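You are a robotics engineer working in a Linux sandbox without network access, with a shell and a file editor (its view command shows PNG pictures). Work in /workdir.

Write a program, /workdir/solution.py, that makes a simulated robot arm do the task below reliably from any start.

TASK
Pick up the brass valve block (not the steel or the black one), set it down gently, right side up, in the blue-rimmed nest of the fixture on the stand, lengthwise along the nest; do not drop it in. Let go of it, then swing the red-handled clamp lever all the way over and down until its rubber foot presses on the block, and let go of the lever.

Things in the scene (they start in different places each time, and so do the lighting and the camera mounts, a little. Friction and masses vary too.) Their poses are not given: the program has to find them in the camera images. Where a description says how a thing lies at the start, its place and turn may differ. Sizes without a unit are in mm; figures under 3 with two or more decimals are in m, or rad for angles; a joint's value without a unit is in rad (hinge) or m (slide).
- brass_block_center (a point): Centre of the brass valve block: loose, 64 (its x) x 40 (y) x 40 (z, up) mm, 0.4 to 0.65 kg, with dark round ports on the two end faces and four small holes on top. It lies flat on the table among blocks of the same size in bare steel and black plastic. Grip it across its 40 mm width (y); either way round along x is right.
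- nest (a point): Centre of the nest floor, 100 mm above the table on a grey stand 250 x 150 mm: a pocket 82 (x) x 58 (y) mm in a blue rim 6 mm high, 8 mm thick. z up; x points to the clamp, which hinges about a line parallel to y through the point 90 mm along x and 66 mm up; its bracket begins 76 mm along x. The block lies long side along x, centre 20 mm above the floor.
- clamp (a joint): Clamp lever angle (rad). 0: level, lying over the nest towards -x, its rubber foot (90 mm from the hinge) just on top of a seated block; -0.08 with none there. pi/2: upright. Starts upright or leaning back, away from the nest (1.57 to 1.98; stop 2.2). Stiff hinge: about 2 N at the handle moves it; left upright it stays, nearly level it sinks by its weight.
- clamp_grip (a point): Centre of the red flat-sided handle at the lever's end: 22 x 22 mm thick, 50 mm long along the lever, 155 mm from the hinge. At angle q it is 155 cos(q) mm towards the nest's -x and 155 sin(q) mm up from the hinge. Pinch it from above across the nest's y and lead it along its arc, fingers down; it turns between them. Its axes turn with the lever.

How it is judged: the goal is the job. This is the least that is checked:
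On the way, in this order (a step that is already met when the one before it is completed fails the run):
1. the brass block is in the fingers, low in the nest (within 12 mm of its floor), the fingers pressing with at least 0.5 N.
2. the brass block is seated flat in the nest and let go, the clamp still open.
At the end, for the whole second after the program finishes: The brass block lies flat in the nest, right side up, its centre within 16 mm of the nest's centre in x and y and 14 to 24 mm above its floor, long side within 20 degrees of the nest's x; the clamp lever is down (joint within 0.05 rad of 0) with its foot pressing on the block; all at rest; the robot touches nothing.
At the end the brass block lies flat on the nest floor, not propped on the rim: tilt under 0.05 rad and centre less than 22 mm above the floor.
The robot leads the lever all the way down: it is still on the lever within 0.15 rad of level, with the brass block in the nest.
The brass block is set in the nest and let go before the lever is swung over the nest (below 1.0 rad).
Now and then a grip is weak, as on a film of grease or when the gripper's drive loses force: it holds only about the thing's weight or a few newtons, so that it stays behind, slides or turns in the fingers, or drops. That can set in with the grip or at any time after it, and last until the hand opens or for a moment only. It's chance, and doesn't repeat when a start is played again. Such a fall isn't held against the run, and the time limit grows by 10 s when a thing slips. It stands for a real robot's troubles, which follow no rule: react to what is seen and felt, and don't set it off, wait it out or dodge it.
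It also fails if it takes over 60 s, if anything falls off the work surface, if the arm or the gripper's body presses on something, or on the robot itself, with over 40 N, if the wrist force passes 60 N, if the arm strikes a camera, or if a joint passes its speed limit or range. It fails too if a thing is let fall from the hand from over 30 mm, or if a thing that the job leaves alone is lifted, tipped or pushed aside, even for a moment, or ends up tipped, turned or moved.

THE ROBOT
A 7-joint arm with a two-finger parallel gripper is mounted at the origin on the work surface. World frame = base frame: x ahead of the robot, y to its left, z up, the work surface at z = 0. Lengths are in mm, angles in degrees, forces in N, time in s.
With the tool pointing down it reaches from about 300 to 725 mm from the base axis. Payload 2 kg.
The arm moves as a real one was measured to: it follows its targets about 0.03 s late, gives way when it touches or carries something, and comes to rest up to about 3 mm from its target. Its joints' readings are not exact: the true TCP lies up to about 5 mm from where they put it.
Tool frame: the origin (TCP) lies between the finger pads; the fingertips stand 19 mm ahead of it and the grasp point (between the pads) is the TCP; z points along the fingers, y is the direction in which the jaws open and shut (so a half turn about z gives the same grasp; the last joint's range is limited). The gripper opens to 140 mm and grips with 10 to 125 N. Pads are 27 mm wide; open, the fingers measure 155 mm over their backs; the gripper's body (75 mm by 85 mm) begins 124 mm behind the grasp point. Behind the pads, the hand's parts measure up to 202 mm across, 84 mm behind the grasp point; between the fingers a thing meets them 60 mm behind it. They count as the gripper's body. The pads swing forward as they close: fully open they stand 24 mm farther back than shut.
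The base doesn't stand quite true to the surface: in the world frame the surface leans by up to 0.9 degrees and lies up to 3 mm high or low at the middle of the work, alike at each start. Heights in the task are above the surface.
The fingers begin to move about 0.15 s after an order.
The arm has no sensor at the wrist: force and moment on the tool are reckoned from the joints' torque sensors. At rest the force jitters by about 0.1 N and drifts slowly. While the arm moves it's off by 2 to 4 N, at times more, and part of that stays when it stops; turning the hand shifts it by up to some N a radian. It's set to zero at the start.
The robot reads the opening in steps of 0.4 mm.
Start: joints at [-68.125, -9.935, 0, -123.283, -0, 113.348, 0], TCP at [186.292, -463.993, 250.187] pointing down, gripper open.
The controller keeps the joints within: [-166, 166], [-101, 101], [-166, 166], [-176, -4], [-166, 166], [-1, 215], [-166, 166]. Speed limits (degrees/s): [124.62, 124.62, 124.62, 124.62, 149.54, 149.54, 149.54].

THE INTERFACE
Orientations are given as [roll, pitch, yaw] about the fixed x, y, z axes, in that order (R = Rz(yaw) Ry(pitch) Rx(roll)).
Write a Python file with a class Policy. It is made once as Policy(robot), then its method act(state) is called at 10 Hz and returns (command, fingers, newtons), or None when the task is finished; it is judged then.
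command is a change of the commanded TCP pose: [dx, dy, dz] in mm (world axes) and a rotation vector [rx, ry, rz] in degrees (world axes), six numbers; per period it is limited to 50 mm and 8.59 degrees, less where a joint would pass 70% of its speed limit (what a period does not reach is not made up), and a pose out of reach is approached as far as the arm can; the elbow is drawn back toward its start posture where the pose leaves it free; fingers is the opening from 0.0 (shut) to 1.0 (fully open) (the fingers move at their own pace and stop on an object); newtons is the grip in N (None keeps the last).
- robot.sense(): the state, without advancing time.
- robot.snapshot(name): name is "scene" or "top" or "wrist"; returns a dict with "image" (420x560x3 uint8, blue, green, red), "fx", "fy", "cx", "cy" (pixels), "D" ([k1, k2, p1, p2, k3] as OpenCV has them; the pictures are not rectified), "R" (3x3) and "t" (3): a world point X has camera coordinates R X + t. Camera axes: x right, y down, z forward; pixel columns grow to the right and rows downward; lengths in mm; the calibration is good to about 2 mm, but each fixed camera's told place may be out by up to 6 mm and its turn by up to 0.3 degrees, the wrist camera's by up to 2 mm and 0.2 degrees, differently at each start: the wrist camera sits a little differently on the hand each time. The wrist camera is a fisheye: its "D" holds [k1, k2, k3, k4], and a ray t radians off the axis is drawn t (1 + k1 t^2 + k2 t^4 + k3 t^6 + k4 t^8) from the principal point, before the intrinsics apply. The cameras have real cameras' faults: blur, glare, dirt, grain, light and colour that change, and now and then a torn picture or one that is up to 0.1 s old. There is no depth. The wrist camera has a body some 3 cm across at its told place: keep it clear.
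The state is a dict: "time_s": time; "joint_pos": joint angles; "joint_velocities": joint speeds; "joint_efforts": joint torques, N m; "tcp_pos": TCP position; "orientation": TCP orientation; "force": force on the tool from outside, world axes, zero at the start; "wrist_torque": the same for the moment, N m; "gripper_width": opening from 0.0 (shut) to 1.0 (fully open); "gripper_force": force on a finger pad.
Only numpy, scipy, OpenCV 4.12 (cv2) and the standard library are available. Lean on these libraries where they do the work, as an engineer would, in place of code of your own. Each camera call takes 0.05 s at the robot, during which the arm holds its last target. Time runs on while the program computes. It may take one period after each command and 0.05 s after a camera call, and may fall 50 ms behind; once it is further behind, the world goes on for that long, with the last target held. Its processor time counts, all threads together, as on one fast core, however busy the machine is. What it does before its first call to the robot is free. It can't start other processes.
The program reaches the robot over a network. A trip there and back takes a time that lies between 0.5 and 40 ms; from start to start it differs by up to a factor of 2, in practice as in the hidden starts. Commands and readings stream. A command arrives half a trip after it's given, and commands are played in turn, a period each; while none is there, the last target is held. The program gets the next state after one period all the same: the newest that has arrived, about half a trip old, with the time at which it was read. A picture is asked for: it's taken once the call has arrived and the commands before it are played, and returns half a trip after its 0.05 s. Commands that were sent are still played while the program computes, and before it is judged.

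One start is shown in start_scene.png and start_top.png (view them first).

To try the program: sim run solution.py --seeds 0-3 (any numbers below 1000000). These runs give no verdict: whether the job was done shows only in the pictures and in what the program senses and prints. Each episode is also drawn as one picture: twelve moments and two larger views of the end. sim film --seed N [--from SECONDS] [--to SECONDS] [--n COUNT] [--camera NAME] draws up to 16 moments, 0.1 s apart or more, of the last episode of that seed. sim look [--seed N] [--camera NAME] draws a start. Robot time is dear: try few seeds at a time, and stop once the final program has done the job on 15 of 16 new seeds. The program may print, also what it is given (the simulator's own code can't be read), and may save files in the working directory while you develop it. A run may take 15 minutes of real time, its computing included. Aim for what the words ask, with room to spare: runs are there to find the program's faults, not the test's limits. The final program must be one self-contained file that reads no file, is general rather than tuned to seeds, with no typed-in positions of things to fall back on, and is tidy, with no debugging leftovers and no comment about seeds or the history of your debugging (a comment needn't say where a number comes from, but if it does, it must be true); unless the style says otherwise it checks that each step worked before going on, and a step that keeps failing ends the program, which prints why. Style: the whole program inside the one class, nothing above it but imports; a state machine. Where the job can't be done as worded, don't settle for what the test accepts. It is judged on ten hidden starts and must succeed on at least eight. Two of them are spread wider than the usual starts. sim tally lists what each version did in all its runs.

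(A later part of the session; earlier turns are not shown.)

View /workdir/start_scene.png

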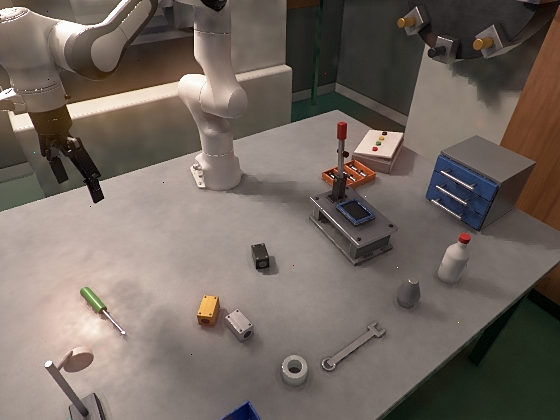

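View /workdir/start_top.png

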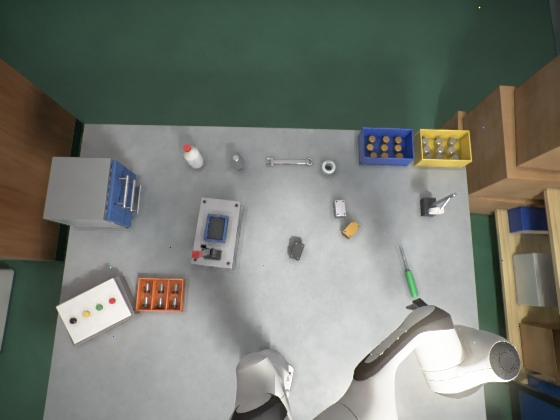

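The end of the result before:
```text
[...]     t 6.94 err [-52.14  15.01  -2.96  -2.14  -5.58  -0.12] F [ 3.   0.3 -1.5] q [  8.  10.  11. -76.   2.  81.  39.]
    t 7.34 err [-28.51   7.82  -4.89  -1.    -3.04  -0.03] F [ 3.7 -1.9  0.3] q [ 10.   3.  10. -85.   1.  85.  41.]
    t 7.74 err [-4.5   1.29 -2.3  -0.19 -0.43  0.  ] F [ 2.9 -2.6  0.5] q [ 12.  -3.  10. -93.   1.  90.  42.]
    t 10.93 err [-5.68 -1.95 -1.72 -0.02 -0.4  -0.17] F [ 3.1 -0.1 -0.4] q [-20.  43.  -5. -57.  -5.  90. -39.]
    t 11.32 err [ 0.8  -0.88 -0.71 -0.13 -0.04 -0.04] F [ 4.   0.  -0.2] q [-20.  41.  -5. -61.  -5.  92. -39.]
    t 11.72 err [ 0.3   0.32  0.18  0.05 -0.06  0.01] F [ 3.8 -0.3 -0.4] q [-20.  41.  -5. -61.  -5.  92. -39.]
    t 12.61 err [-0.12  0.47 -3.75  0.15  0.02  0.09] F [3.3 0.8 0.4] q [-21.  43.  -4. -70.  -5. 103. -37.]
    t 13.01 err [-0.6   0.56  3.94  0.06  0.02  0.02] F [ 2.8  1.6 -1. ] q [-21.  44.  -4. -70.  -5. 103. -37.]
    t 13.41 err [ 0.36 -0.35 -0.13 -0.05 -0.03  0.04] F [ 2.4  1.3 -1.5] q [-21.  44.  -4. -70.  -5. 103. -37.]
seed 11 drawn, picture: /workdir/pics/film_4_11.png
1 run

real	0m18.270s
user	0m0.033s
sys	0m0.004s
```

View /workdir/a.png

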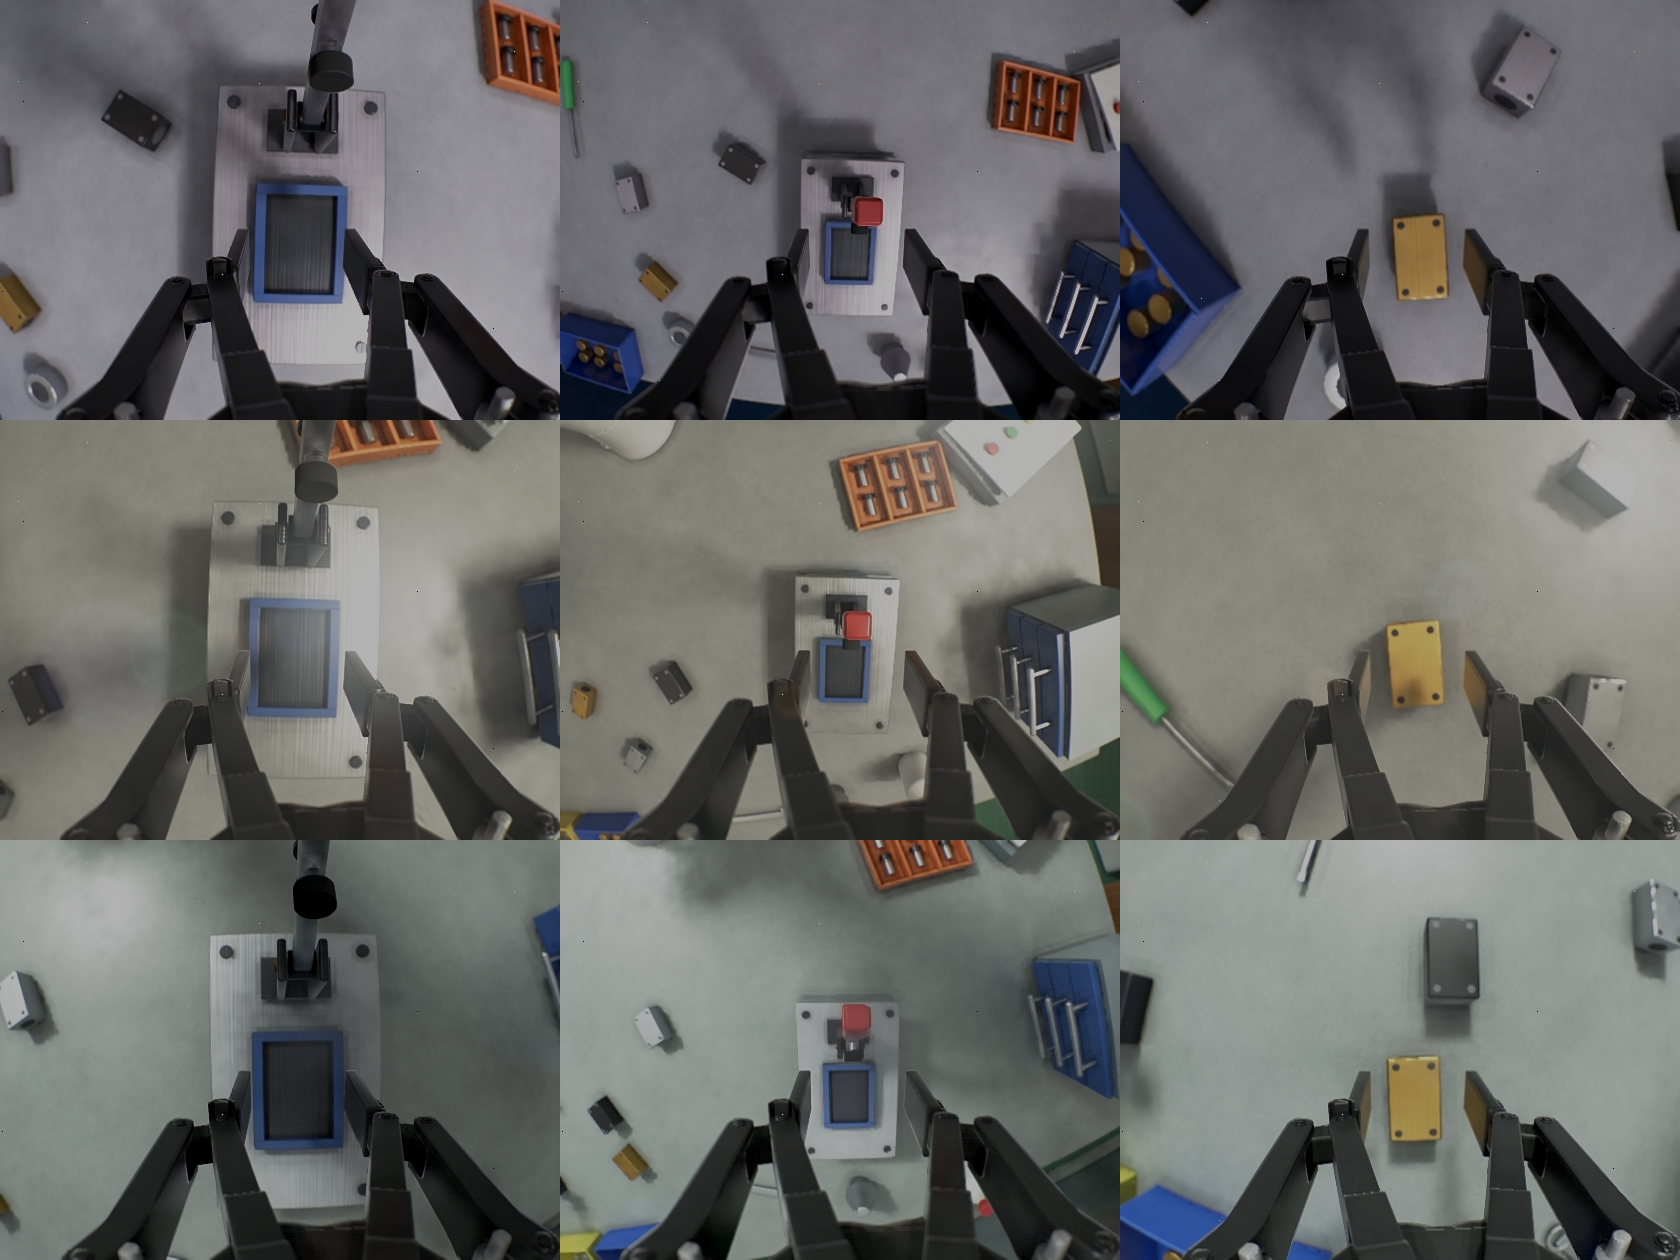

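```bash
cd /workdir; cat > t.py <<'E'
import pickle,glob,cv2,numpy as np
from scipy.spatial.transform import Rotation as Ro
np.set_printoptions(precision=2,suppress=True,linewidth=150)
def fk(q):
    T=np.eye(4)
    for (a,d,al),t in zip([(0,333,0),(0,0,-90),(0,316,90),(82.5,0,90),(-82.5,384,-90),(0,0,90),(88,0,90)],q):
        A=np.eye(4);A[:3,:3]=Ro.from_euler('XZ',[al,t],degrees=True).as_matrix();A[:3,3]=[a,0,0]+A[:3,2]*d;T=T@A
    return T
for f in sorted(glob.glob('data/s1_*')):
  L,tr=pickle.load(open(f,'rb'))
  for s in tr[::40]:
    T=fk(s['joint_pos']);print(T[:3,:3].T@(s['tcp_pos']-T[:3,3]),(Ro.from_matrix(T[:3,:3]).inv()*Ro.from_euler('xyz',s['orientation'],degrees=True)).as_rotvec(degrees=True))
  for c,fr,s in L[2:]:
    R=Ro.from_euler('xyz',s['orientation'],degrees=True).as_matrix()
    print('cam',R.T@(-c['R'].T@c['t']-s['tcp_pos']),(c['R']@R)[2])
L,tr=pickle.load(open(sorted(glob.glob('data/s1_*'))[0],'rb'))
for s in tr[-22:]: print(round(s['time_s'],3),s['tcp_pos'],s['force'],s['joint_velocities'])
for s in tr[:12]: print(round(s['time_s'],3),s['tcp_pos'],s['gripper_width']*140)
E
python3 t.py
```

```text
[ -0.    -0.   331.87] [ 0. -0. -0.]
[ -0.    -0.   331.87] [ 0. -0. -0.]
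[ -0.    -0.   331.87] [0. 0. 0.]
cam [ -78.28   11.35 -204.52] [ 0.23 -0.    0.97]
cam [ -78.29   11.91 -204.46] [ 0.23 -0.    0.97]
cam [ -78.27   11.62 -204.62] [ 0.23 -0.    0.97]
cam [ -78.28   11.61 -204.51] [ 0.23 -0.    0.97]
[  0.    -0.   331.87] [0. 0. 0.]
[ -0.    -0.   331.87] [ 0. -0. -0.]
[ -0.    -0.   331.87] [ 0. -0. -0.]
[  0.    -0.   331.87] [ 0. -0. -0.]
cam [ -78.39   11.46 -204.54] [ 0.23 -0.    0.97]
cam [ -78.82   11.35 -204.63] [ 0.23 -0.    0.97]
cam [ -78.17   11.73 -204.57] [ 0.23 -0.    0.97]
cam [ -78.25   11.73 -204.55] [ 0.23 -0.    0.97]
[ -0.    -0.   331.87] [0. 0. 0.]
[  0.    -0.   331.87] [ 0. -0.  0.]
[ -0.    -0.   331.87] [ 0. -0.  0.]
[  0.    -0.   331.87] [0. 0. 0.]
cam [ -78.4    11.41 -204.48] [ 0.23 -0.    0.97]
cam [ -74.04    8.65 -200.05] [ 0.23 -0.    0.97]
cam [ -78.29   11.65 -204.58] [ 0.23 -0.    0.97]
cam [ -78.28   11.62 -204.51] [ 0.23 -0.    0.97]
10.433 [ 655.56 -267.43  180.09] [-3.22 -0.62 -2.13] [ 0.48  0.24  0.01 -0.41 -0.16  0.09  0.09]
10.533 [ 655.58 -267.23  179.97] [-3.1  -0.61 -1.39] [-0.    0.1  -0.29 -0.07  0.12  0.19 -0.15]
10.633 [ 655.47 -267.59  180.07] [-3.18 -0.77 -1.66] [ 0.11  0.11 -0.49 -0.23 -0.02  0.14  0.09]
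10.733 [ 655.38 -267.77  180.07] [-2.95 -0.85 -2.01] [ 0.56 -0.12 -0.59 -0.01 -0.    0.01  0.  ]
10.833 [ 655.46 -267.73  180.17] [-3.13 -0.64 -1.64] [ 0.72  0.02 -0.54 -0.12 -0.04  0.12 -0.15]
10.933 [ 655.5  -267.69  180.22] [-3.01 -0.63 -1.44] [ 0.26 -0.02 -0.41  0.16  0.01 -0.07  0.03]
11.033 [ 655.38 -267.96  180.24] [-2.92 -0.73 -1.66] [ 0.18 -0.09 -0.35 -0.1   0.03  0.08 -0.09]
11.317 [ 655.37 -267.78  176.28] [-2.9  -1.07  0.88] [  0.18   1.91   0.02 -12.22  -0.1   13.24   0.6 ]
11.417 [ 654.86 -267.42  154.2 ] [-3.02 -1.03  2.79] [ -0.01  10.73  -0.21 -31.7    0.06  39.6    6.52]
11.517 [ 654.63 -267.09  114.31] [-2.33 -1.08 -2.51] [  0.09  19.72  -0.93 -27.83   0.1   46.21   7.19]
11.617 [ 655.28 -268.23   83.43] [-2.36 -1.03 -6.35] [-0.01 10.22 -0.85 -7.95 -1.54 20.58  3.21]
11.717 [ 656.97 -269.16   81.38] [-3.08 -1.17 -4.6 ] [ 0.05 -6.81  0.01  2.61  0.09 -3.84  0.16]
11.817 [ 657.28 -268.92   92.35] [-2.66 -1.75 -0.47] [ 0.68 -7.37 -0.15 -0.1  -0.15 -8.5   0.1 ]
11.917 [ 655.89 -268.02   94.07] [-1.67 -0.95 -1.44] [ 0.23  2.69  0.05 -1.07 -0.01 -0.29 -0.12]
12.017 [ 654.89 -267.91   88.51] [-2.62 -0.82 -1.62] [-0.08  5.41 -0.42 -0.67  0.1   5.42 -0.18]
12.117 [ 655.66 -268.58   84.06] [-1.95 -1.23 -2.8 ] [ 0.09  1.28 -0.62  0.07  0.19  2.05  0.02]
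12.217 [ 656.17 -268.92   84.98] [-2.49 -1.04 -1.98] [ 0.12 -1.35  0.05  0.14 -0.17  0.09 -0.01]
12.317 [ 656.65 -268.91   86.22] [-2.07 -1.27 -1.87] [-0.22 -0.22 -0.03  0.25  0.02  0.07 -0.1 ]
12.417 [ 656.38 -268.57   86.62] [-1.94 -1.67 -2.82] [-0.04 -1.67  0.18 -0.04  1.11 -2.64 -0.02]
12.517 [ 655.96 -268.12   89.38] [-2.59 -0.93 -2.46] [-0.08 -2.58 -0.23  0.09  0.52 -2.09 -0.81]
12.617 [ 655.88 -268.05   90.56] [-1.88 -0.5  -3.09] [ 0.04  0.52  0.13 -0.24  0.02 -0.29 -0.06]
12.717 [ 655.57 -267.91   90.12] [-2.41 -0.81 -3.09] [ 0.16 -0.04  0.02 -0.22  0.05 -0.04 -0.07]
0.0 [ 186.04 -463.39  249.36] 139.86
0.567 [ 186.57 -463.17  249.35] 139.86
0.667 [ 190.54 -460.38  248.4 ] 132.29999999999998
0.767 [ 198.95 -451.89  246.15] 107.35199999999999
0.867 [ 210.67 -439.49  244.24] 82.404
0.967 [ 224.41 -424.42  242.02] 60.48
1.067 [ 240.59 -407.05  238.77] 60.102
1.167 [ 259.2  -387.35  234.91] 60.102
1.267 [ 279.38 -365.72  231.04] 60.102
1.367 [ 300.41 -342.5   227.23] 60.102
1.467 [ 322.11 -317.85  223.53] 60.102
1.567 [ 344.66 -292.81  218.33] 60.102
```

```bash
cd /workdir; cat > solution.py <<'E'
import itertools

import cv2
import numpy as np
from scipy.ndimage import gaussian_filter1d, map_coordinates
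from scipy.optimize import least_squares
from scipy.spatial.transform import Rotation


class Policy:
    """Puts the brass block into the nest and closes the clamp on it.

    A state machine: each state is a generator method that yields one arm command per
    period and returns the name of the next state.

    Lengths are in mm. A hand pose is [x, y, z, yaw, lean], angles in degrees; a positive
    lean tips the top of the hand away from the wrist camera's side. The pose of a thing
    is a pair (rotation matrix, centre).
    """

    # The things.
    BLOCK_HALF = np.array([32.0, 20.0, 20.0])
    BLOCK_HOLES = np.array([[x, y, 20.0] for x in (-24, 24) for y in (-12, 12)])
    POCKET_HALF = np.array([41.0, 29.0])
    RIM_WIDTH, RIM_HEIGHT = 8.0, 6.0
    STAND_HEIGHT = 100.0
    STAND_CENTRE_X, STAND_HALF = 20.0, np.array([125.0, 75.0])
    HINGE = np.array([90.0, 0.0, 66.0])
    LEVER_LENGTH = 155.0
    HANDLE_HALF = np.array([25.0, 11.0, 11.0])

    # The robot. Links are modified Denavit-Hartenberg rows (a, d, alpha).
    LINKS = [(0, 333, 0), (0, 0, -90), (0, 316, 90), (82.5, 0, 90),
             (-82.5, 384, -90), (0, 0, 90), (88, 331.9, 90)]
    JOINT_STEP = np.radians([6.0] * 4 + [7.2] * 3)  # per period: under half the speed limit
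    MAX_STRETCH = 698.0  # shoulder to wrist, with the elbow still well bent
    REACH = (280.0, 780.0)
    STROKE = 140.0
    SMOOTHING = np.convolve(np.ones(4) / 4, np.ones(3) / 3)  # cancels the arm's 0.4 s ringing

    # The plan.
    LEAN = 13.0  # keeps the wrist camera off the upright lever while the hand is in the nest
    GRIP_ABOVE_CENTRE = 12.0  # leaves the fingertips above the rim
    CARRY_ABOVE_NEST = 78.0
    SIDE_CLEARANCE = 170.0
    BLOCK_OPENING, LEVER_OPENING = 62.0, 66.0
    BLOCK_GRIP, LEVER_GRIP = 70.0, 20.0
    BUMP_FORCE = 22.0
    MAX_TRIES = 4

    def __init__(self, robot):
        cv2.setNumThreads(1)
        self.robot = robot
        self.sensed = None
        self.pose = None
        self.opening, self.grip = self.BLOCK_OPENING, self.BLOCK_GRIP
        self.nest = self.block = self.in_hand = self.lever = None
        self.false_blocks = []
        self.tries = {}
        self.state = "survey"
        self.machine = self._run()

    def act(self, state):
        self.sensed = state
        command = next(self.machine, None)
        if command is None:
            return None
        return command, self.opening / self.STROKE, self.grip

    def _run(self):
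        states = {
            "survey": self._survey,
            "measure_nest": self._measure_nest,
            "find_block": self._find_block,
            "measure_block": self._measure_block,
            "grasp": self._grasp,
            "carry": self._carry,
            "set_down": self._set_down,
            "check_seat": self._check_seat,
            "measure_lever": self._measure_lever,
            "pinch": self._pinch,
            "swing": self._swing,
            "check_clamp": self._check_clamp,
        }
        self.pose = np.r_[self.sensed["tcp_pos"], self.sensed["orientation"][2], 0.0]
        while self.state in states:
            self.state = yield from states[self.state]()
        if self.state == "done":
            print("Done: the block is seated and clamped.")

    def _retry(self, why, next_state):
        """Counts a failure of the present state and gives up if there were too many."""
        self.tries[self.state] = self.tries.get(self.state, 0) + 1
        if self.tries[self.state] >= self.MAX_TRIES:
            print(f"Giving up in state '{self.state}': {why}.")
            return "failed"
        print(f"{self.sensed['time_s']:.1f} s, {self.state}: {why}; going on with {next_state}.")
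        return next_state

    # ------------------------------------------------------------------ states

    def _survey(self):
        """Finds the nest, the lever and the block roughly, with the fixed cameras."""
        yield from self._hold(1)
        views = [self._look("top"), self._look("scene")]
        self.nest = self._spot_nest(views)
        if self.nest is None:
            return self._retry("no blue nest in sight", "survey")
        turned = (self.nest[0] * [-1, -1, 1], self.nest[1])
        angles = np.arange(1.4, 2.2, 0.02)
        options = [(*self._spot_lever(views, nest, angles), nest) for nest in (self.nest, turned)]
        _, self.lever, self.nest = max(options, key=lambda option: option[0])
        self.block = self._spot_block(views)
        return "measure_nest"

    def _measure_nest(self):
        """Measures the nest from the pose from which the block will be lowered."""
        if not (yield from self._travel(self._over_nest())):
            return self._retry("bumped into something", "measure_nest")
        yield from self._hold(3)
        view = self._look("wrist")
        nest = self._spot_nest([view], near=self.nest)
        nest = nest and self._fit_nest(view, nest)
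        if nest is None:
            return self._retry("the rim is not clear in the wrist camera", "measure_nest")
        self.nest = nest
        return "find_block" if self.block is None else "measure_block"

    def _find_block(self):
        """Looks for the block below the hand, then with the arm out of the cameras' way."""
        self.opening = self.BLOCK_OPENING
        yield from self._move([self._raised(self.pose)])
        yield from self._hold(4)
        self.block = self._spot_block([self._look("wrist")])
        if self.block is None:
            aside = self._nest_pose([0, 0, self.CARRY_ABOVE_NEST + 60], self.LEAN)
            aside[:2] = Rotation.from_euler("z", -60, degrees=True).apply(aside[:3])[:2] * 0.75
            yield from self._travel(aside)
            self.block = self._spot_block([self._look("top"), self._look("scene")])
        if self.block is None:
            return self._retry("no brass block in sight", "find_block")
        return "measure_block"

    def _measure_block(self):
        """Measures the block from just above it and checks that its holes are on top."""
        self.opening = self.BLOCK_OPENING
        hover = self._grasp_pose() + [0, 0, 60, 0, 0]
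        if not (yield from self._travel(self._within_reach(hover))):
            return self._retry("bumped into something", "find_block")
        yield from self._hold(3)
        view = self._look("wrist")
        block = self._spot_block([view], near=self.block)
        block = block and self._fit_block(view, block)
        if block is None:
            return self._retry("the block is not clear in the wrist camera", "find_block")
        self.block = block
        if not self._holes_on_top(view, block):
            return self._retry("the block is not right side up", "measure_block")
        return "grasp"

    def _grasp(self):
        goal = self._grasp_pose()
        above = self._within_reach(goal + [0, 0, 40, 0, 0])
        yield from self._move([above], speed=120)
        yield from self._settle()
        if not (yield from self._move([goal], speed=80, max_force=14)):
            return self._retry("the fingers met something on the way down", "find_block")
        yield from self._settle()
        yield from self._close(self.BLOCK_GRIP)
        if not self._holds_block():
            return self._retry("the fingers did not close on the block", "find_block")
        self.in_hand = self._relative(self._hand(), self.block)
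        return "carry"

    def _carry(self):
        lifted = self._within_reach(self.pose + [0, 0, 45, 0, 0])
        path = [lifted] + self._route(lifted, self._over_nest())
        arrived = yield from self._move(path, speed=250, go_on=self._holds_block)
        if not self._holds_block():
            return self._retry("the block slipped out", "find_block")
        if not arrived:
            return self._retry("bumped into something", "carry")
        return "set_down"

    def _set_down(self):
        """Sees how the block sits in the fingers, lowers it until it is felt to land, lets go."""
        yield from self._hold(3)
        held = self._fit_held_block(self._look("wrist"))
        if not self._holds_block():
            return self._retry("the block slipped out", "find_block")
        if held is not None:
            self.in_hand = held
        goal = self._seating_pose()
        yield from self._move([np.r_[goal[:2], self.pose[2], goal[3:]]], speed=60)
        yield from self._settle()
        yield from self._move([goal + [0, 0, 10, 0, 0]], speed=40, max_force=9,
                              go_on=self._holds_block)
        landed = yield from self._press_down(goal[2] - 9, self._holds_block)
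        if not self._holds_block():
            return self._retry("the block slipped out", "find_block")
        if not landed:
            self.nest[1][2] -= 4
            yield from self._move([self._over_nest()], speed=120)
            return self._retry("the nest's floor was not felt", "set_down")
        yield from self._open(self.BLOCK_OPENING)
        return "check_seat"

    def _check_seat(self):
        yield from self._move([self._raised(self.pose)], speed=150)
        yield from self._hold(3)
        view = self._look("wrist")
        seated = (self.nest[0], self._to_world(self.nest, [0, 0, self.BLOCK_HALF[2]]))
        block = self._spot_block([view], near=seated)
        block = block and self._fit_block(view, block)
        if block is None:
            return self._retry("the block is not seen in the nest", "find_block")
        self.block = block
        if not self._in_pocket(block) or not self._holes_on_top(view, block):
            return self._retry("the block is not seated", "measure_block")
        yield from self._move([self._nest_pose([12, 0, 215], 0)], speed=220)
        return "measure_lever"

    def _measure_lever(self):
        """Measures the lever's angle, with the open fingers astride the lever's plane."""
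        self.opening = self.LEVER_OPENING
        yield from self._move([self._handle_pose(self.lever) + [0, 0, 30, 0, 0]], speed=180)
        yield from self._hold(3)
        angle = self._fit_lever(self._look("wrist"))
        if angle is None:
            return self._retry("the red handle is not clear in the wrist camera", "measure_lever")
        self.lever = angle
        return "pinch"

    def _pinch(self):
        if not (yield from self._move([self._handle_pose(self.lever)], speed=100, max_force=14)):
            return self._retry("the fingers met something near the handle", "measure_lever")
        yield from self._settle()
        yield from self._close(self.LEVER_GRIP)
        if not self._holds_handle():
            yield from self._open(self.LEVER_OPENING)
            return self._retry("the fingers did not close on the handle", "measure_lever")
        return "swing"

    def _swing(self):
        """Leads the handle along its arc until the foot is felt on the block, and lets go."""
        low = min(self.lever, 0.08)
        arc = [self._handle_pose(angle) for angle in np.linspace(self.lever, low, 40)]
        pressed = yield from self._move(arc, speed=90, go_on=self._holds_handle)
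        if pressed:
            pressed = yield from self._press_down(self._handle_pose(-0.12)[2], self._holds_handle)
        x, _, z = self._to_local(self.nest, self.sensed["tcp_pos"]) - self.HINGE
        self.lever = max(np.arctan2(z, -x), 0.0)
        yield from self._open(self.LEVER_OPENING)
        if not pressed:
            return self._retry("the handle slipped or stuck", "measure_lever")
        return "check_clamp"

    def _check_clamp(self):
        yield from self._move([self._handle_pose(0) + [0, 0, 70, 0, 0]], speed=150)
        yield from self._hold(3)
        angle = self._fit_lever(self._look("wrist"))
        if angle is None:
            return self._retry("the red handle is not clear in the wrist camera", "check_clamp")
        self.lever = angle
        if angle > 0.1:
            return self._retry("the lever is not down", "pinch")
        return "done"

    # ---------------------------------------------------------------- geometry

    @staticmethod
    def _to_world(frame, points):
        return np.asarray(points) @ frame[0].T + frame[1]

    @staticmethod
    def _to_local(frame, points):
        return (np.asarray(points) - frame[1]) @ frame[0]

    def _relative(self, frame, thing):
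        return frame[0].T @ thing[0], self._to_local(frame, thing[1])

    def _compose(self, frame, thing):
        return frame[0] @ thing[0], self._to_world(frame, thing[1])

    @staticmethod
    def _turn(axes, degrees):
        return Rotation.from_euler(axes, degrees, degrees=True).as_matrix()

    @staticmethod
    def _heading(vector):
        return np.degrees(np.arctan2(vector[1], vector[0]))

    @staticmethod
    def _corners(half):
        return np.array(list(itertools.product((-1, 1), repeat=3))) * half

    def _attitude(self, pose):
        return self._turn("xyz", [180, pose[4], pose[3]])

    def _hand(self):
        return self._turn("xyz", self.sensed["orientation"]), np.array(self.sensed["tcp_pos"])

    def _nest_pose(self, point, lean):
        """The hand at a point of the nest's frame, with the wrist camera towards the clamp."""
        return np.r_[self._to_world(self.nest, point), self._heading(-self.nest[0][:, 0]), lean]

    def _over_nest(self):
        return self._nest_pose([0, 0, self.CARRY_ABOVE_NEST], self.LEAN)

    def _handle(self, angle):
        """The handle's pose in the nest's frame."""
        turn = self._turn("y", np.degrees(angle))
        return turn, self.HINGE - self.LEVER_LENGTH * turn[:, 0]

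    def _handle_pose(self, angle):
        return self._nest_pose(self._handle(angle)[1], 0)

    def _over_stand(self, points):
        local = self._to_local(self.nest, points)[..., :2] - [self.STAND_CENTRE_X, 0]
        return np.all(np.abs(local) < self.STAND_HALF, axis=-1)

    def _in_pocket(self, block):
        corners = self._to_local(self.nest, self._to_world(block, self._corners(self.BLOCK_HALF)))
        return np.all(np.abs(corners[:, :2]) < self.POCKET_HALF + 0.5)

    def _grasp_pose(self):
        """Of the two grasps across the block, the one that turns the wrist less."""
        turn, centre = self.block
        neutral = self._over_nest()[3] if self._over_stand(centre) else self._heading(centre)
        yaw = neutral + (self._heading(turn[:, 0]) - neutral + 90) % 180 - 90
        return np.r_[centre + [0, 0, self.GRIP_ABOVE_CENTRE], yaw, self.LEAN]

    def _seating_pose(self):
        """The hand pose that puts the held block on the middle of the nest's floor."""
        pose = self._over_nest()
        block = self._compose((self._attitude(pose), np.zeros(3)), self.in_hand)
        lowest = self._to_world(block, self._corners(self.BLOCK_HALF))[:, 2].min()
        pose[:3] = self.nest[1] - [*block[1][:2], lowest]
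        return pose

    def _within_reach(self, pose):
        """Draws a pose in towards the base until the arm is not overstretched."""
        pose = pose.copy()
        axis = self._attitude(pose)[:, 2]
        while True:
            wrist = pose[:3] - self.LINKS[6][1] * axis - [0, 0, self.LINKS[0][1]]
            across = np.linalg.norm(np.cross(wrist, axis)) - self.LINKS[6][0]
            if np.hypot(wrist @ axis, across) <= self.MAX_STRETCH:
                return pose
            pose[:2] *= 0.997

    def _raised(self, pose):
        return self._within_reach(np.r_[pose[:2], max(pose[2], self._over_nest()[2]), pose[3:]])

    def _route(self, start, goal):
        """Waypoints at carrying height that come and go by the stand's side, not the lever's."""
        path = [self._raised(start), self._raised(goal), goal]
        ends_off_stand = [end for end in (start, goal) if not self._over_stand(end[:3])]
        if len(ends_off_stand) == 1:
            side = np.sign(self._to_local(self.nest, ends_off_stand[0][:3])[1])
            beside = [0, side * self.SIDE_CLEARANCE, self.CARRY_ABOVE_NEST]
            path.insert(1, self._within_reach(self._nest_pose(beside, self.LEAN)))
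        return path

    def _jacobian(self, joints):
        turn, origin, axes, origins = np.eye(3), np.zeros(3), [], []
        for (a, d, alpha), angle in zip(self.LINKS, joints):
            origin = origin + a * turn[:, 0]
            turn = turn @ self._turn("XZ", [alpha, np.degrees(angle)])
            origin = origin + d * turn[:, 2]
            axes.append(turn[:, 2])
            origins.append(origin)
        return np.vstack([np.cross(axes, origin - np.array(origins)).T, np.transpose(axes)])

    # ------------------------------------------------------------------ motion

    def _command(self, start, end):
        turn = Rotation.from_matrix(self._attitude(end) @ self._attitude(start).T)
        return np.r_[end[:3] - start[:3], turn.as_rotvec(degrees=True)]

    def _step_to(self, pose):
        command, self.pose = self._command(self.pose, pose), pose
        return command

    def _plan(self, waypoints, speed):
        """One pose per period along the waypoints: smooth, and slow enough for every joint."""
        knots = np.array([self.pose, *waypoints])
        legs = np.diff(knots, axis=0)
        periods = np.maximum(np.linalg.norm(legs[:, :3], axis=1) / (0.1 * speed),
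                             np.abs(legs[:, 3:]).max(axis=1) / 6.0)
        clock = np.r_[0, np.cumsum(periods + 1e-6)]

        def pose_at(time):
            return np.array([np.interp(time, clock, column) for column in knots.T])

        joints, time, poses = np.radians(self.sensed["joint_pos"]), 0.0, [self.pose]
        while time < clock[-1]:
            twist = self._command(poses[-1], pose_at(time + 1))
            twist[3:] = np.radians(twist[3:])
            step = np.linalg.pinv(self._jacobian(joints)) @ twist
            share = 1 / np.clip(np.max(np.abs(step) / self.JOINT_STEP), 1, 5)
            joints, time = joints + share * step, time + share
            poses.append(pose_at(time))
        pad = len(self.SMOOTHING) - 1
        padded = np.pad(poses, ((pad - 1, pad), (0, 0)), "edge")
        return np.transpose([np.convolve(column, self.SMOOTHING, "valid") for column in padded.T])

    def _move(self, waypoints, speed=350, max_force=BUMP_FORCE, go_on=lambda: True):
        """Follows the waypoints. Returns False if a bump or go_on() stopped it early."""
        if np.abs(np.array(waypoints) - self.pose).max() < 0.3:
            return True
        start_force, behind = np.array(self.sensed["force"]), [self.pose] * 3
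        for pose in self._plan(waypoints, speed):
            if not go_on():
                return False
            if np.linalg.norm(self.sensed["force"] - start_force) > max_force:
                yield self._step_to(behind[-3])
                yield from self._hold(2)
                return False
            behind.append(self.pose)
            yield self._step_to(pose)
        return True

    def _travel(self, goal):
        return (yield from self._move(self._route(self.pose, goal)))

    def _hold(self, periods):
        for _ in range(periods):
            yield np.zeros(6)

    def _settle(self):
        """Takes out the offset with which the arm comes to rest."""
        for _ in range(3):
            yield from self._hold(2)
            turn, position = self._hand()
            twist = Rotation.from_matrix(self._attitude(self.pose) @ turn.T).as_rotvec(degrees=True)
            error = np.r_[self.pose[:3] - position, twist]
            if np.linalg.norm(error) < 1.2:
                return
            for _ in range(3):
                yield error / 3

    def _press_down(self, lowest, go_on):
        """Creeps down. Returns True once the hand is pushed back, False at the height lowest."""
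        forces = []
        while self.pose[2] > lowest and go_on():
            forces.append(self.sensed["force"][2])
            if forces[-1] - np.median(forces[:5]) > 6.0:
                return True
            yield self._step_to(self.pose - [0, 0, 1.3, 0, 0])
        return False

    def _width(self):
        return self.sensed["gripper_width"] * self.STROKE

    def _holds_block(self):
        return abs(self._width() - 2 * self.BLOCK_HALF[1]) < 5

    def _holds_handle(self):
        return abs(self._width() - 2 * self.HANDLE_HALF[1]) < 4

    def _close(self, newtons):
        self.opening, self.grip = 0.0, newtons
        yield from self._hold(4)
        for _ in range(10):
            before = self._width()
            yield from self._hold(1)
            if abs(self._width() - before) < 0.5:
                return

    def _open(self, opening):
        self.opening = opening
        for _ in range(15):
            yield from self._hold(1)
            if self._width() > opening - 3:
                return

    # ------------------------------------------------------------------ vision

    def _look(self, camera):
        """A view: the calibration, and maps of how brass, blue and red each pixel is.

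        The median of three pictures removes grain and tears. Colours are taken relative
        to the grey work surface.
        """
        shots = [self.robot.snapshot(camera) for _ in range(3)]
        last = shots[-1]
        view = {"fisheye": camera == "wrist", "R": np.array(last["R"]), "t": np.array(last["t"]),
                "K": np.array([[last["fx"], 0, last["cx"]], [0, last["fy"], last["cy"]], [0, 0, 1]]),
                "D": np.array(last["D"], float)}
        a, b, c = (shot["image"] for shot in shots)
        image = np.maximum(np.minimum(a, b), np.minimum(np.maximum(a, b), c)).astype(np.float32)
        surface = self._plan_view(view, image, np.array([250, -500, 0]), (50, 100), 10).reshape(-1, 3)
        surface = surface[surface.min(axis=1) > 20]
        grey = np.median(surface if len(surface) > 100 else image.reshape(-1, 3), axis=0)
        blue, green, red = cv2.split(image / np.maximum(grey, 20).astype(np.float32))
        view["brass"] = np.minimum(np.minimum(green, red) - blue, 3 * green - 2 * blue - red)
        view["blue"] = blue - np.maximum(red, 0.8 * green)
        view["red"] = red - np.maximum(2 * green - blue, blue)
        return view

    @staticmethod
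    def _project(view, points):
        """Pixel coordinates of world points."""
        rays = (np.reshape(points, (-1, 3)) @ view["R"].T + view["t"])[:, None]
        project = cv2.fisheye.projectPoints if view["fisheye"] else cv2.projectPoints
        pixels = project(rays, np.zeros(3), np.zeros(3), view["K"], view["D"])[0]
        return pixels.reshape(*np.shape(points)[:-1], 2)

    @staticmethod
    def _sample(image, pixels):
        return map_coordinates(image, [pixels[..., 1], pixels[..., 0]], order=1)

    @staticmethod
    def _plan_view(view, image, corner, size, cell):
        """The image laid onto a level grid that starts at corner: columns along x, rows along y."""
        to_ray = np.c_[view["R"][:, :2] * cell, view["R"] @ corner + view["t"]]
        lens = cv2.fisheye if view["fisheye"] else cv2
        maps = lens.initUndistortRectifyMap(view["K"], view["D"], np.linalg.inv(to_ray), np.eye(3),
                                            size, cv2.CV_32FC1)
        return cv2.remap(image, *maps, cv2.INTER_LINEAR)

    def _search(self, views, colour, half, band, height, near, allowed):
        """The best place for a level rectangle whose outer band has the colour.

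        Searches around the point near, or everywhere. Returns (score, pose).
        """
        if near is None:
            cell, corner, size = 4.0, np.array([0, -760, height]), (200, 380)
        else:
            cell, corner, size = 2.0, np.r_[near[:2] - 110, height], (110, 110)
        maps = [np.clip(self._plan_view(view, view[colour], corner, size, cell), 0, 0.3)
                for view in views]
        evidence = np.average(maps, axis=0, weights=[2, 1][:len(maps)]).astype(np.float32)
        grid = corner + cell * np.stack(np.meshgrid(range(size[0]), range(size[1]), [0]), -1)[:, :, 0]
        radius = np.linalg.norm(grid[..., :2], axis=-1)
        mask = ((radius > self.REACH[0]) & (radius < self.REACH[1]) & allowed(grid)).astype(np.uint8)
        span = int((np.hypot(*half) + 12) / cell)
        offsets = cell * np.dstack(np.meshgrid(*[np.arange(-span, span + 1)] * 2))
        best = (0.0, None)
        for yaw in range(0, 180, 10):
            turn = self._turn("z", yaw)
            outside = (np.abs(offsets @ turn[:2, :2]) - half).max(axis=-1)
            on = (outside < 0) & (outside > -band)
            off = (outside < 12) & ~on
            kernel = (on / on.sum() - off / off.sum()).astype(np.float32)
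            _, score, _, (column, row) = cv2.minMaxLoc(cv2.filter2D(evidence, -1, kernel), mask)
            if score > best[0]:
                best = (score, (turn, grid[row, column]))
        return best

    def _spot_nest(self, views, near=None):
        height = self.STAND_HEIGHT + self.RIM_HEIGHT
        score, rim = self._search(views, "blue", self.POCKET_HALF + self.RIM_WIDTH, self.RIM_WIDTH,
                                  height, near and near[1], lambda grid: True)
        if score < 0.025:
            return None
        reverse = near is not None and rim[0][:, 0] @ near[0][:, 0] < 0
        return rim[0] * ([-1, -1, 1] if reverse else 1), rim[1] - [0, 0, self.RIM_HEIGHT]

    def _spot_block(self, views, near=None):
        """The block's rough pose, on the table or on the stand."""
        found = []
        for on_stand in (False, True):
            top = 2 * self.BLOCK_HALF[2] + (self.nest[1][2] if on_stand else 0)
            found.append(self._search(views, "brass", self.BLOCK_HALF[:2], np.inf, top - 5,
                                      near and near[1],
                                      lambda grid: self._over_stand(grid) == on_stand))
        score, block = max(found, key=lambda option: option[0])
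        return (block[0], block[1] - [0, 0, self.BLOCK_HALF[2] - 5]) if score > 0.05 else None

    def _spot_lever(self, views, nest, angles):
        """The lever angle at which the handle covers most red. Returns (score, angle)."""
        body = np.array(list(itertools.product((-0.8, 0, 0.8), repeat=3))) * self.HANDLE_HALF
        points = self._to_world(nest, [self._to_world(self._handle(a), body) for a in angles])
        scores = sum(self._sample(cv2.GaussianBlur(np.clip(view["red"], 0, 0.4), (0, 0), 2),
                                  self._project(view, points)).mean(axis=1) for view in views)
        return scores.max() / len(views), angles[scores.argmax()]

    def _outline(self, view, frame, half):
        """Points, and directions, along the edges that form a box's outline in the view."""
        eye = self._to_local(frame, -view["R"].T @ view["t"])
        points, directions = [], []
        for along in range(3):
            i, j = (along + 1) % 3, (along + 2) % 3
            for side_i, side_j in itertools.product((-1, 1), repeat=2):
                if (side_i * eye[i] > half[i]) == (side_j * eye[j] > half[j]):
                    continue
                for place in np.linspace(-0.85, 0.85, int(half[along] / 2)):
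                    points.append(np.roll([place, side_i, side_j], along) * half)
                    directions.append(np.eye(3)[along])
        return np.array(points), np.array(directions)

    def _fit(self, view, colour, boxes, pose_of, spread):
        """Fits the outlines of boxes to the edges of a colour.

        boxes are (half size, +1 if the colour is inside or -1 if outside), all at the pose
        pose_of(x). x is expected within about spread of zero. Returns x, or None if too
        little of the outline lies on an edge.
        """
        x = np.zeros(len(spread))
        for reach in (12, 6, 3):
            frame = pose_of(x)
            outlines = [self._outline(view, frame, half) for half, _ in boxes]
            points, directions = (np.vstack(part) for part in zip(*outlines))
            sense = np.repeat([s for _, s in boxes], [len(part[0]) for part in outlines])
            pixels = self._project(view, self._to_world(frame, points))
            tangents = self._project(view, self._to_world(frame, points + directions)) - pixels
            normals = tangents[:, ::-1] * [1, -1] / np.linalg.norm(tangents, axis=1, keepdims=True)
            outward = np.sign(np.sum(normals * (pixels - self._project(view, frame[1])), axis=1))
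            normals *= (outward * sense)[:, None]
            steps = np.arange(-reach, reach + 0.1, 0.25)
            profiles = self._sample(view[colour], pixels[:, None] + steps[:, None] * normals[:, None])
            fall = -4 * gaussian_filter1d(profiles, 4, axis=1, order=1, mode="nearest")
            strength = fall.max(axis=1)
            clear = strength > max(0.02, 0.3 * np.median(strength))
            if clear.mean() < 0.4:
                return None
            edges = pixels + steps[fall.argmax(axis=1), None] * normals

            def misses(x):
                seen = self._project(view, self._to_world(pose_of(x), points))
                return np.sum((seen - edges) * normals, axis=1)[clear]

            x = least_squares(lambda x: np.r_[misses(x), x / spread], x, x_scale=spread,
                              loss="soft_l1", f_scale=0.7, max_nfev=10).x
        return x if np.sum(np.abs(misses(x)) < 1.5) > 0.55 * len(points) else None

    def _fit_level(self, view, colour, boxes, guess):
        """The pose of something that lies level, from a rough guess; None if it does not fit."""
        def pose_of(x):
            return self._turn("z", x[3]) @ guess[0], guess[1] + x[:3]

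        x = self._fit(view, colour, boxes, pose_of, np.array([20, 20, 6, 20]))
        return None if x is None or abs(x[2]) > 18 else pose_of(x)

    def _fit_nest(self, view, guess):
        top = np.array([0, 0, self.RIM_HEIGHT])
        boxes = [(np.r_[self.POCKET_HALF + self.RIM_WIDTH, 0.1], 1), (np.r_[self.POCKET_HALF, 0.1], -1)]
        rim = self._fit_level(view, "blue", boxes, (guess[0], guess[1] + top))
        return rim and (rim[0], rim[1] - top)

    def _fit_block(self, view, guess):
        return self._fit_level(view, "brass", [(self.BLOCK_HALF, 1)], guess)

    def _fit_held_block(self, view):
        """The block's pose in the hand: between the pads it can slide, and turn about y."""
        hand = self._hand()

        def in_hand(x):
            return self._turn("y", x[3]) @ self.in_hand[0], self.in_hand[1] + x[:3]

        x = self._fit(view, "brass", [(self.BLOCK_HALF, 1)],
                      lambda x: self._compose(hand, in_hand(x)), np.array([10, 2, 10, 5]))
        return None if x is None else in_hand(x)

    def _fit_lever(self, view):
        score, rough = self._spot_lever([view], self.nest, np.arange(-0.1, 2.2, 0.02))

        def pose_of(x):
            turn, centre = self._handle(rough + x[0])
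            return self._compose(self.nest, (turn, centre + [x[1], x[2], 0]))

        x = self._fit(view, "red", [(self.HANDLE_HALF, 1)], pose_of, np.array([0.2, 0.5, 3]))
        return None if score < 0.08 or x is None else rough + x[0]

    def _holes_on_top(self, view, block):
        brass = cv2.GaussianBlur(view["brass"], (0, 0), 1)
        holes, between = (self._sample(brass, self._project(view, self._to_world(block, points)))
                          for points in (self.BLOCK_HOLES, self.BLOCK_HOLES * [0.65, 1, 1]))
        return np.sum(holes < 0.65 * between) >= 3
E
cat > wrap.py <<'E'

import pickle, time, sys
Base = Policy
class Policy(Base):
    class Rec:
        def __init__(s, r, log): s.r=r; s.log=log
        def snapshot(s, n):
            c=s.r.snapshot(n); s.log.append(c); return c
    def __init__(s, robot):
        s.shots=[]; s.looks=[]; s.trace=[]; s.last=None
        super().__init__(s.Rec(robot,s.shots))
        np.set_printoptions(precision=1,suppress=True,linewidth=160)
    def _look(s, cam):
        v=super()._look(cam)
        s.looks.append(dict(cam=cam,state=s.state,shots=s.shots[-3:],sensed=s.sensed,nest=s.nest,block=s.block,in_hand=s.in_hand,lever=s.lever))
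        return v
    def _fit(s,view,colour,*a):
        x=super()._fit(view,colour,*a)
        if VERB: print('     fit',colour,None if x is None else [round(float(v),2) for v in x])
        return x
    def act(s, st):
        try: r=super().act(st)
        except Exception:
            import traceback; print(traceback.format_exc()); r=None
        s.trace.append((s.state,st,s.pose.copy()))
        if s.state!=s.last and VERB:
            f=lambda p: None if p is None else np.r_[p[1],s._heading(p[0][:,0])]
            print(f"{st['time_s']:.1f} -> {s.state} tcp",st['tcp_pos'],'nest',f(s.nest),'block',f(s.block),'q',s.lever and round(s.lever,3),'w %.1f'%s._width())
        s.last=s.state
        if r is None or (st['time_s']>58 and len(s.trace)%10==0):
            if not hasattr(s,'fn'): s.fn='/workdir/data/r_%d.pkl'%(time.time_ns()//10**8%10**7)
            pickle.dump((s.looks,s.trace),open(s.fn,'wb')); print(s.fn)
        return r
E
cat > mk.sh <<'E'
#!/bin/bash
( cat solution.py; echo "VERB=${1:-1}"; cat wrap.py; [ -n "$2" ] && cat $2 ) > dev.py
E
chmod +x mk.sh
cat > off.py <<'E'
import pickle,glob,cv2,numpy as np,time
from solution import Policy
np.set_printoptions(precision=1,suppress=True,linewidth=160)
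class R:
    def snapshot(s,n): return s.q.pop(0)
r=R();p=Policy(r)
def look(n,shots): r.q=list(shots); return p._look(n)
f=lambda q: None if q is None else np.r_[q[1],p._heading(q[0][:,0])]
if __name__=='__main__':
  for fn in sorted(glob.glob('data/s1_*')):
    L,_=pickle.load(open(fn,'rb'))
    V=[look(c['name'],fr) for c,fr,s in L]
    t=time.process_time()
    n=p._spot_nest(V[:2]); n=(n[0]*([-1,-1,1] if n[0][0,0]>0 else 1),n[1]);p.nest=n
    print(p._spot_lever(V[:2],n,np.arange(1.4,2.2,.02)),p._spot_lever(V[:2],(n[0]*[-1,-1,1],n[1]),np.arange(1.4,2.2,.02)))
    b=p._spot_block(V[:2]);print('coarse',f(n),f(b),time.process_time()-t);t=time.process_time()
    n2=p._spot_nest([V[2]],n);p.nest=p._fit_nest(V[2],n2);print('nest',f(n2),f(p.nest),f(p._fit_nest(V[3],p.nest)),time.process_time()-t)
    print('lever',p._fit_lever(V[3]))
    for v in V[4:]:
        b2=p._spot_block([v],b);b3=p._fit_block(v,b2);print('block',f(b2),f(b3),p._holes_on_top(v,b3))
    def orth(v,img,fr,z,size,cell):
        g=np.dstack(np.meshgrid((np.arange(size[0])-size[0]/2)*cell,(np.arange(size[1])-size[1]/2)*cell,[z])).reshape(size[1],size[0],3)
        uv=p._project(v,p._to_world(fr,g)).astype(np.float32);return cv2.remap(img,uv[...,0],uv[...,1],cv2.INTER_CUBIC)
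    cv2.imwrite('a.png',np.vstack([orth(V[3],L[3][0]['image'],p.nest,0,(800,400),.5),orth(V[5],L[5][0]['image'],b3,20,(800,500),.1)]))
E
python3 off.py
```

View /workdir/a.png

```text
(np.float32(0.29417637), np.float64(1.7800000000000002)) (np.float32(0.111380674), np.float64(1.4))
coarse [ 532.   88.  100. -180.] [ 656. -264.   20.   50.] 0.15247463900000002
nest [ 528.   94.  100. -180.] [ 528.4   93.8   95.1 -176.8] [ 530.2   91.6   91.5 -177.1] 0.053037770000000206
lever 1.750956662378678
block [ 658. -260.   20.   50.] [ 659.1 -257.9    3.    48.4] False
block [ 658. -260.   20.   50.] [ 659.  -257.5    5.3   48.7] False
(np.float32(0.2533385), np.float64(1.8000000000000003)) (np.float32(0.002503464), np.float64(1.4))
coarse [516. 252. 100. 160.] [ 484. -312.   20.  140.] 0.16799287499999993
nest [512. 254. 100. 160.] [511.7 253.7  92.2 163.7] [511.8 252.4  93.3 163.6] 0.056619030999999875
lever 1.7579315186802416
block [ 482. -310.   20.  140.] [ 482.3 -310.4   11.   139.7] True
block [ 482. -310.   20.  140.] [ 482.7 -310.1   11.4  139.8] True
(np.float32(0.25908238), np.float64(1.9200000000000004)) (np.float32(0.005103406), np.float64(1.8400000000000003))
coarse [592. 168. 100. 160.] [ 616. -320.   20.   20.] 0.1866774819999999
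nest [598. 174. 100. 160.] [598.3 174.1  93.3 161. ] [598.7 175.5  94.5 161. ] 0.054506001000000026
lever None
block [ 624. -314.   20.   20.] [ 625.6 -312.9    5.3   17. ] True
block [ 624. -314.   20.   20.] [ 625.9 -312.8    6.5   17. ] True
```

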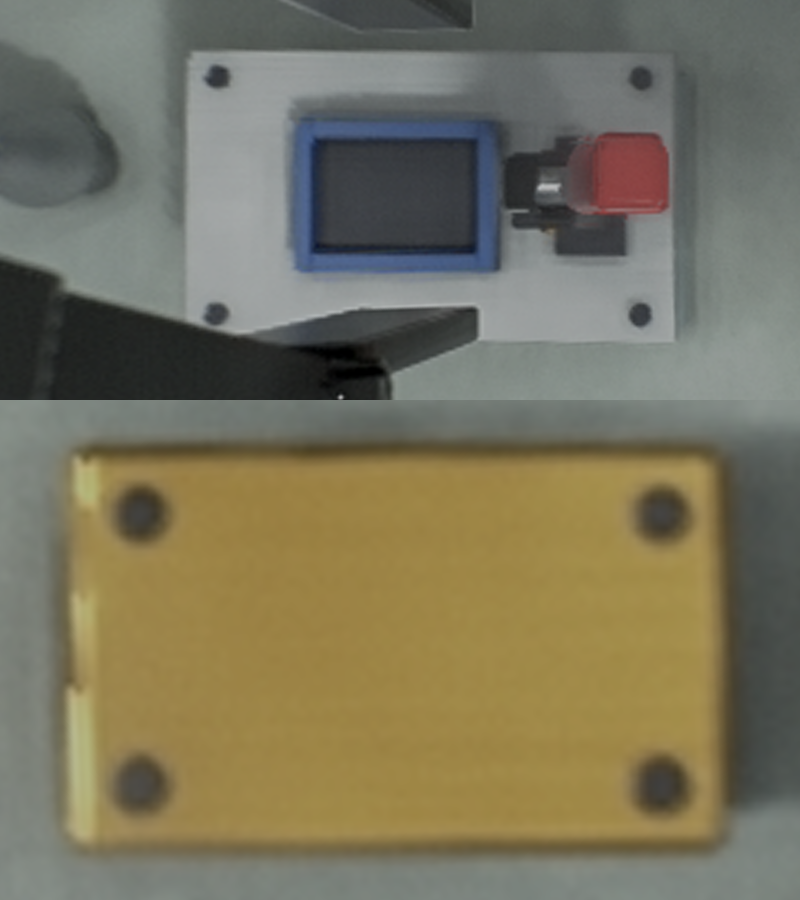

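```bash
cd /workdir; python3 - <<'E'
s=open('solution.py').read()
def rep(a,b):
    global s
    assert s.count(a)==1,(s.count(a),a); s=s.replace(a,b)
rep("for x in (-24, 24) for y in (-12, 12)])","for x in (-25, 25) for y in (-13, 13)])\n    BLOCK_OUTLINE = BLOCK_HALF - 0.7  # its bevelled edges look dark")
rep("STAND_HALF = 20.0,","STAND_HALF = 15.0,")
rep('''        self.block = block
        if not self._holes_on_top(view, block):
            return self._retry("the block is not right side up", "measure_block")
''','''        upright = self._fit_holes(view, self._level_poses(block), self.LEVEL_SPREAD)
        self.block = block if upright is None else self._level_poses(block)(upright)
        if upright is None:
            return self._retry("the block is not right side up", "measure_block")
''')
rep('''        self.block = block
        if not self._in_pocket(block) or not self._holes_on_top(view, block):
''','''        upright = self._fit_holes(view, self._level_poses(block), self.LEVEL_SPREAD)
        self.block = block if upright is None else self._level_poses(block)(upright)
        if upright is None or not self._in_pocket(self.block):
''')
rep("    MAX_TRIES = 4\n","    MAX_TRIES = 4\n    LEVEL_SPREAD = np.array([20, 20, 8, 20])  # how far off x, y, z and yaw of a guess may be\n")
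rep('''        view["blue"] =''','''        view["warm"] = red + view["brass"]
        view["blue"] =''')
rep('''        return x if np.sum(np.abs(misses(x)) < 1.5) > 0.55 * len(points) else None
''','''        tolerance = 1.3 * np.median(np.linalg.norm(tangents, axis=1))
        return x if np.sum(np.abs(misses(x)) < tolerance) > 0.5 * len(points) else None
''')
a=s.index("    def _fit_level(");b=s.index("    def _fit_nest(")
s=s[:a]+'''    def _fit_holes(self, view, pose_of, spread):
        """Fits the block's pose pose_of(x) to its four top holes. Returns x, or None."""
        frame = pose_of(np.zeros(len(spread)))
        cell = 0.25
        steps = np.arange(-7, 7.1, cell)
        patch = np.stack(np.meshgrid(steps, steps, [0]), -1)[:, :, 0]
        search = (np.linalg.norm(patch, axis=-1) < 4).astype(np.uint8)
        holes, seen = [], []
        for hole in self.BLOCK_HOLES:
            pixels = self._project(view, self._to_world(frame, hole + patch))
            image = cv2.GaussianBlur(self._sample(view["warm"], pixels), (0, 0), 0.8 / cell)
            disc = cv2.getStructuringElement(cv2.MORPH_ELLIPSE, (31, 31))
            dip = cv2.morphologyEx(image, cv2.MORPH_BLACKHAT, disc)
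            _, depth, _, (column, row) = cv2.minMaxLoc(dip, search)
            if depth > 0.2 * (image[row, column] + depth):
                around = np.linalg.norm(patch - patch[row, column], axis=-1) < 3.5
                weight = np.maximum(dip - depth / 2, 0) * around
                holes.append(hole)
                seen.append(np.tensordot(weight, pixels, 2) / weight.sum())
        if len(holes) < 3:
            return None

        def misses(x):
            return (self._project(view, self._to_world(pose_of(x), holes)) - seen).ravel()

        x = least_squares(lambda x: np.r_[misses(x) / 0.25, x / spread], np.zeros(len(spread)),
                          x_scale=spread, max_nfev=10).x
        return x if np.abs(misses(x)).max() < 1.5 else None

    def _level_poses(self, guess):
        return lambda x: (self._turn("z", x[3]) @ guess[0], guess[1] + x[:3])

    def _fit_level(self, view, colour, boxes, guess):
        """The pose of something that lies level, from a rough guess; None if it does not fit."""
        x = self._fit(view, colour, boxes, self._level_poses(guess), self.LEVEL_SPREAD)
        return None if x is None or abs(x[2]) > 25 else self._level_poses(guess)(x)

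'''+s[b:]
rep('''"brass", [(self.BLOCK_HALF, 1)], guess)''','''"brass", [(self.BLOCK_OUTLINE, 1)], guess)''')
rep('''        x = self._fit(view, "brass", [(self.BLOCK_HALF, 1)],
                      lambda x: self._compose(hand, in_hand(x)), np.array([10, 2, 10, 5]))
        return None if x is None else in_hand(x)
''','''        spread = np.array([10, 2, 10, 5])
        rough = self._fit(view, "brass", [(self.BLOCK_OUTLINE, 1)],
                          lambda x: self._compose(hand, in_hand(x)), spread)
        if rough is None:
            return None
        fine = self._fit_holes(view, lambda x: self._compose(hand, in_hand(rough + x)), spread)
        return in_hand(rough if fine is None else rough + fine)
''')
s=s[:s.index("\n    def _holes_on_top")]
open('solution.py','w').write(s)
s=open('off.py').read()
rep("p._holes_on_top(v,b3)","f(p._level_poses(b3)(p._fit_holes(v,p._level_poses(b3),p.LEVEL_SPREAD)))")
open('off.py','w').write(s)
s=open('wrap.py').read()
rep("    def act(s","""    def _fit_holes(s,*a):
        x=super()._fit_holes(*a)
        if VERB: print('     holes',None if x is None else [round(float(v),2) for v in x])
        return x
    def act(s""")
open('wrap.py','w').write(s)
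E
python3 off.py; ./mk.sh; sim run dev.py --seeds 2
```

```text
(np.float32(0.29417637), np.float64(1.7800000000000002)) (np.float32(0.111380674), np.float64(1.4))
coarse [ 532.   88.  100. -180.] [ 656. -264.   20.   50.] 0.17549175699999986
nest [ 528.   94.  100. -180.] [ 528.4   93.8   95.1 -176.8] [ 530.3   91.6   91.4 -177.2] 0.05256048899999999
lever None
block [ 658. -260.   20.   50.] [ 658.7 -259.    13.1   48.4] [ 658.  -260.3   19.8   48.9]
block [ 658. -260.   20.   50.] [ 658.6 -258.6   13.6   48.6] [ 657.9 -260.    19.7   48.9]
(np.float32(0.2533385), np.float64(1.8000000000000003)) (np.float32(0.002503464), np.float64(1.4))
coarse [516. 252. 100. 160.] [ 484. -312.   20.  140.] 0.15798038099999978
nest [512. 254. 100. 160.] [511.7 253.7  92.2 163.7] [511.7 252.4  93.4 163.6] 0.05594814100000001
lever None
block [ 482. -310.   20.  140.] [ 481.6 -310.1   20.6  139.7] [ 481.8 -310.4   19.2  139.9]
block [ 482. -310.   20.  140.] [ 481.9 -309.9   19.1  139.7] [ 482.1 -310.1   18.6  140. ]
(np.float32(0.25908238), np.float64(1.9200000000000004)) (np.float32(0.005103406), np.float64(1.8400000000000003))
coarse [592. 168. 100. 160.] [ 616. -320.   20.   20.] 0.2395326510000002
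nest [598. 174. 100. 160.] [598.3 174.1  93.3 161. ] [598.7 175.5  94.5 161. ] 0.054817010999999916
lever None
block [ 624. -314.   20.   20.] [ 624.6 -313.5   15.9   16.9] [ 624.5 -313.7   18.1   17. ]
block [ 624. -314.   20.   20.] [ 625.  -313.4   14.8   16.9] [ 624.5 -313.7   17.9   17.1]
seed 2: ran (24.5 s, 0.17 s of it while the program computed)
  peaks (forces smoothed over 0.04 s; joint_speed as a share of its limit): {'wrist_N': 8.69, 'joint_speed': 0.33}
  printed:
    0.0 -> survey tcp [ 186.1 -463.4  249.4] nest None block None q None w 139.9
    0.1 -> measure_nest tcp [ 186.  -463.4  249.3] nest [516. 252. 100. 160.] block [ 484. -312.   20.  140.] q 1.8 w 139.9
         fit blue [1.51, -0.29, -6.95, 3.55]
    3.7 -> measure_block tcp [516.8 251.  176.8] nest [511.5 253.7  93.  163.6] block [ 484. -312.   20.  140.] q 1.8 w 62.0
         fit brass [-0.1, 0.07, -0.82, -0.24]
         holes [0.2, -0.17, -0.49, 0.29]
    6.6 -> grasp tcp [ 484.1 -312.1   91.6] nest [511.5 253.7  93.  163.6] block [ 482.1 -310.1   18.7  140.1] q 1.8 w 62.0
    9.5 -> carry tcp [ 482.9 -310.5   31.8] nest [511.5 253.7  93.  163.6] block [ 482.1 -310.1   18.7  140.1] q 1.8 w 37.4
    12.9 -> set_down tcp [511.3 252.5 167.8] nest [511.5 253.7  93.  163.6] block [ 482.1 -310.1   18.7  140.1] q 1.8 w 37.4
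         fit brass [0.66, -0.5, 0.66, -1.19]
         holes [0.11, 0.65, -0.71, 1.24]
    17.5 -> check_seat tcp [511.  254.1 126.3] nest [511.5 253.7  93.  163.6] block [ 482.1 -310.1   18.7  140.1] q 1.8 w 62.0
         fit brass [-1.09, -0.56, 6.11, 2.72]
         holes [0.19, -0.19, -4.49, 0.63]
    20.1 -> measure_lever tcp [499.7 258.5 311.8] nest [511.5 253.7  93.  163.6] block [510.6 253.  114.7 163.4] q 1.8 w 62.0
         fit red None
    21.6 s, measure_lever: the red handle is not clear in the wrist camera; going on with measure_lever.
         fit red None
    22.1 s, measure_lever: the red handle is not clear in the wrist camera; going on with measure_lever.
         fit red None
    22.5 s, measure_lever: the red handle is not clear in the wrist camera; going on with measure_lever.
         fit red None
    Giving up in state 'measure_lever': the red handle is not clear in the wrist camera.
    23.0 -> failed tcp [391.3 290.6 344.3] nest [511.5 253.7  93.  163.6] block [510.6 253.  114.7 163.4] q 1.8 w 66.1
    /workdir/data/r_2186978.pkl
seed 2 drawn, picture: /workdir/pics/film_5_2.png
1 run
```

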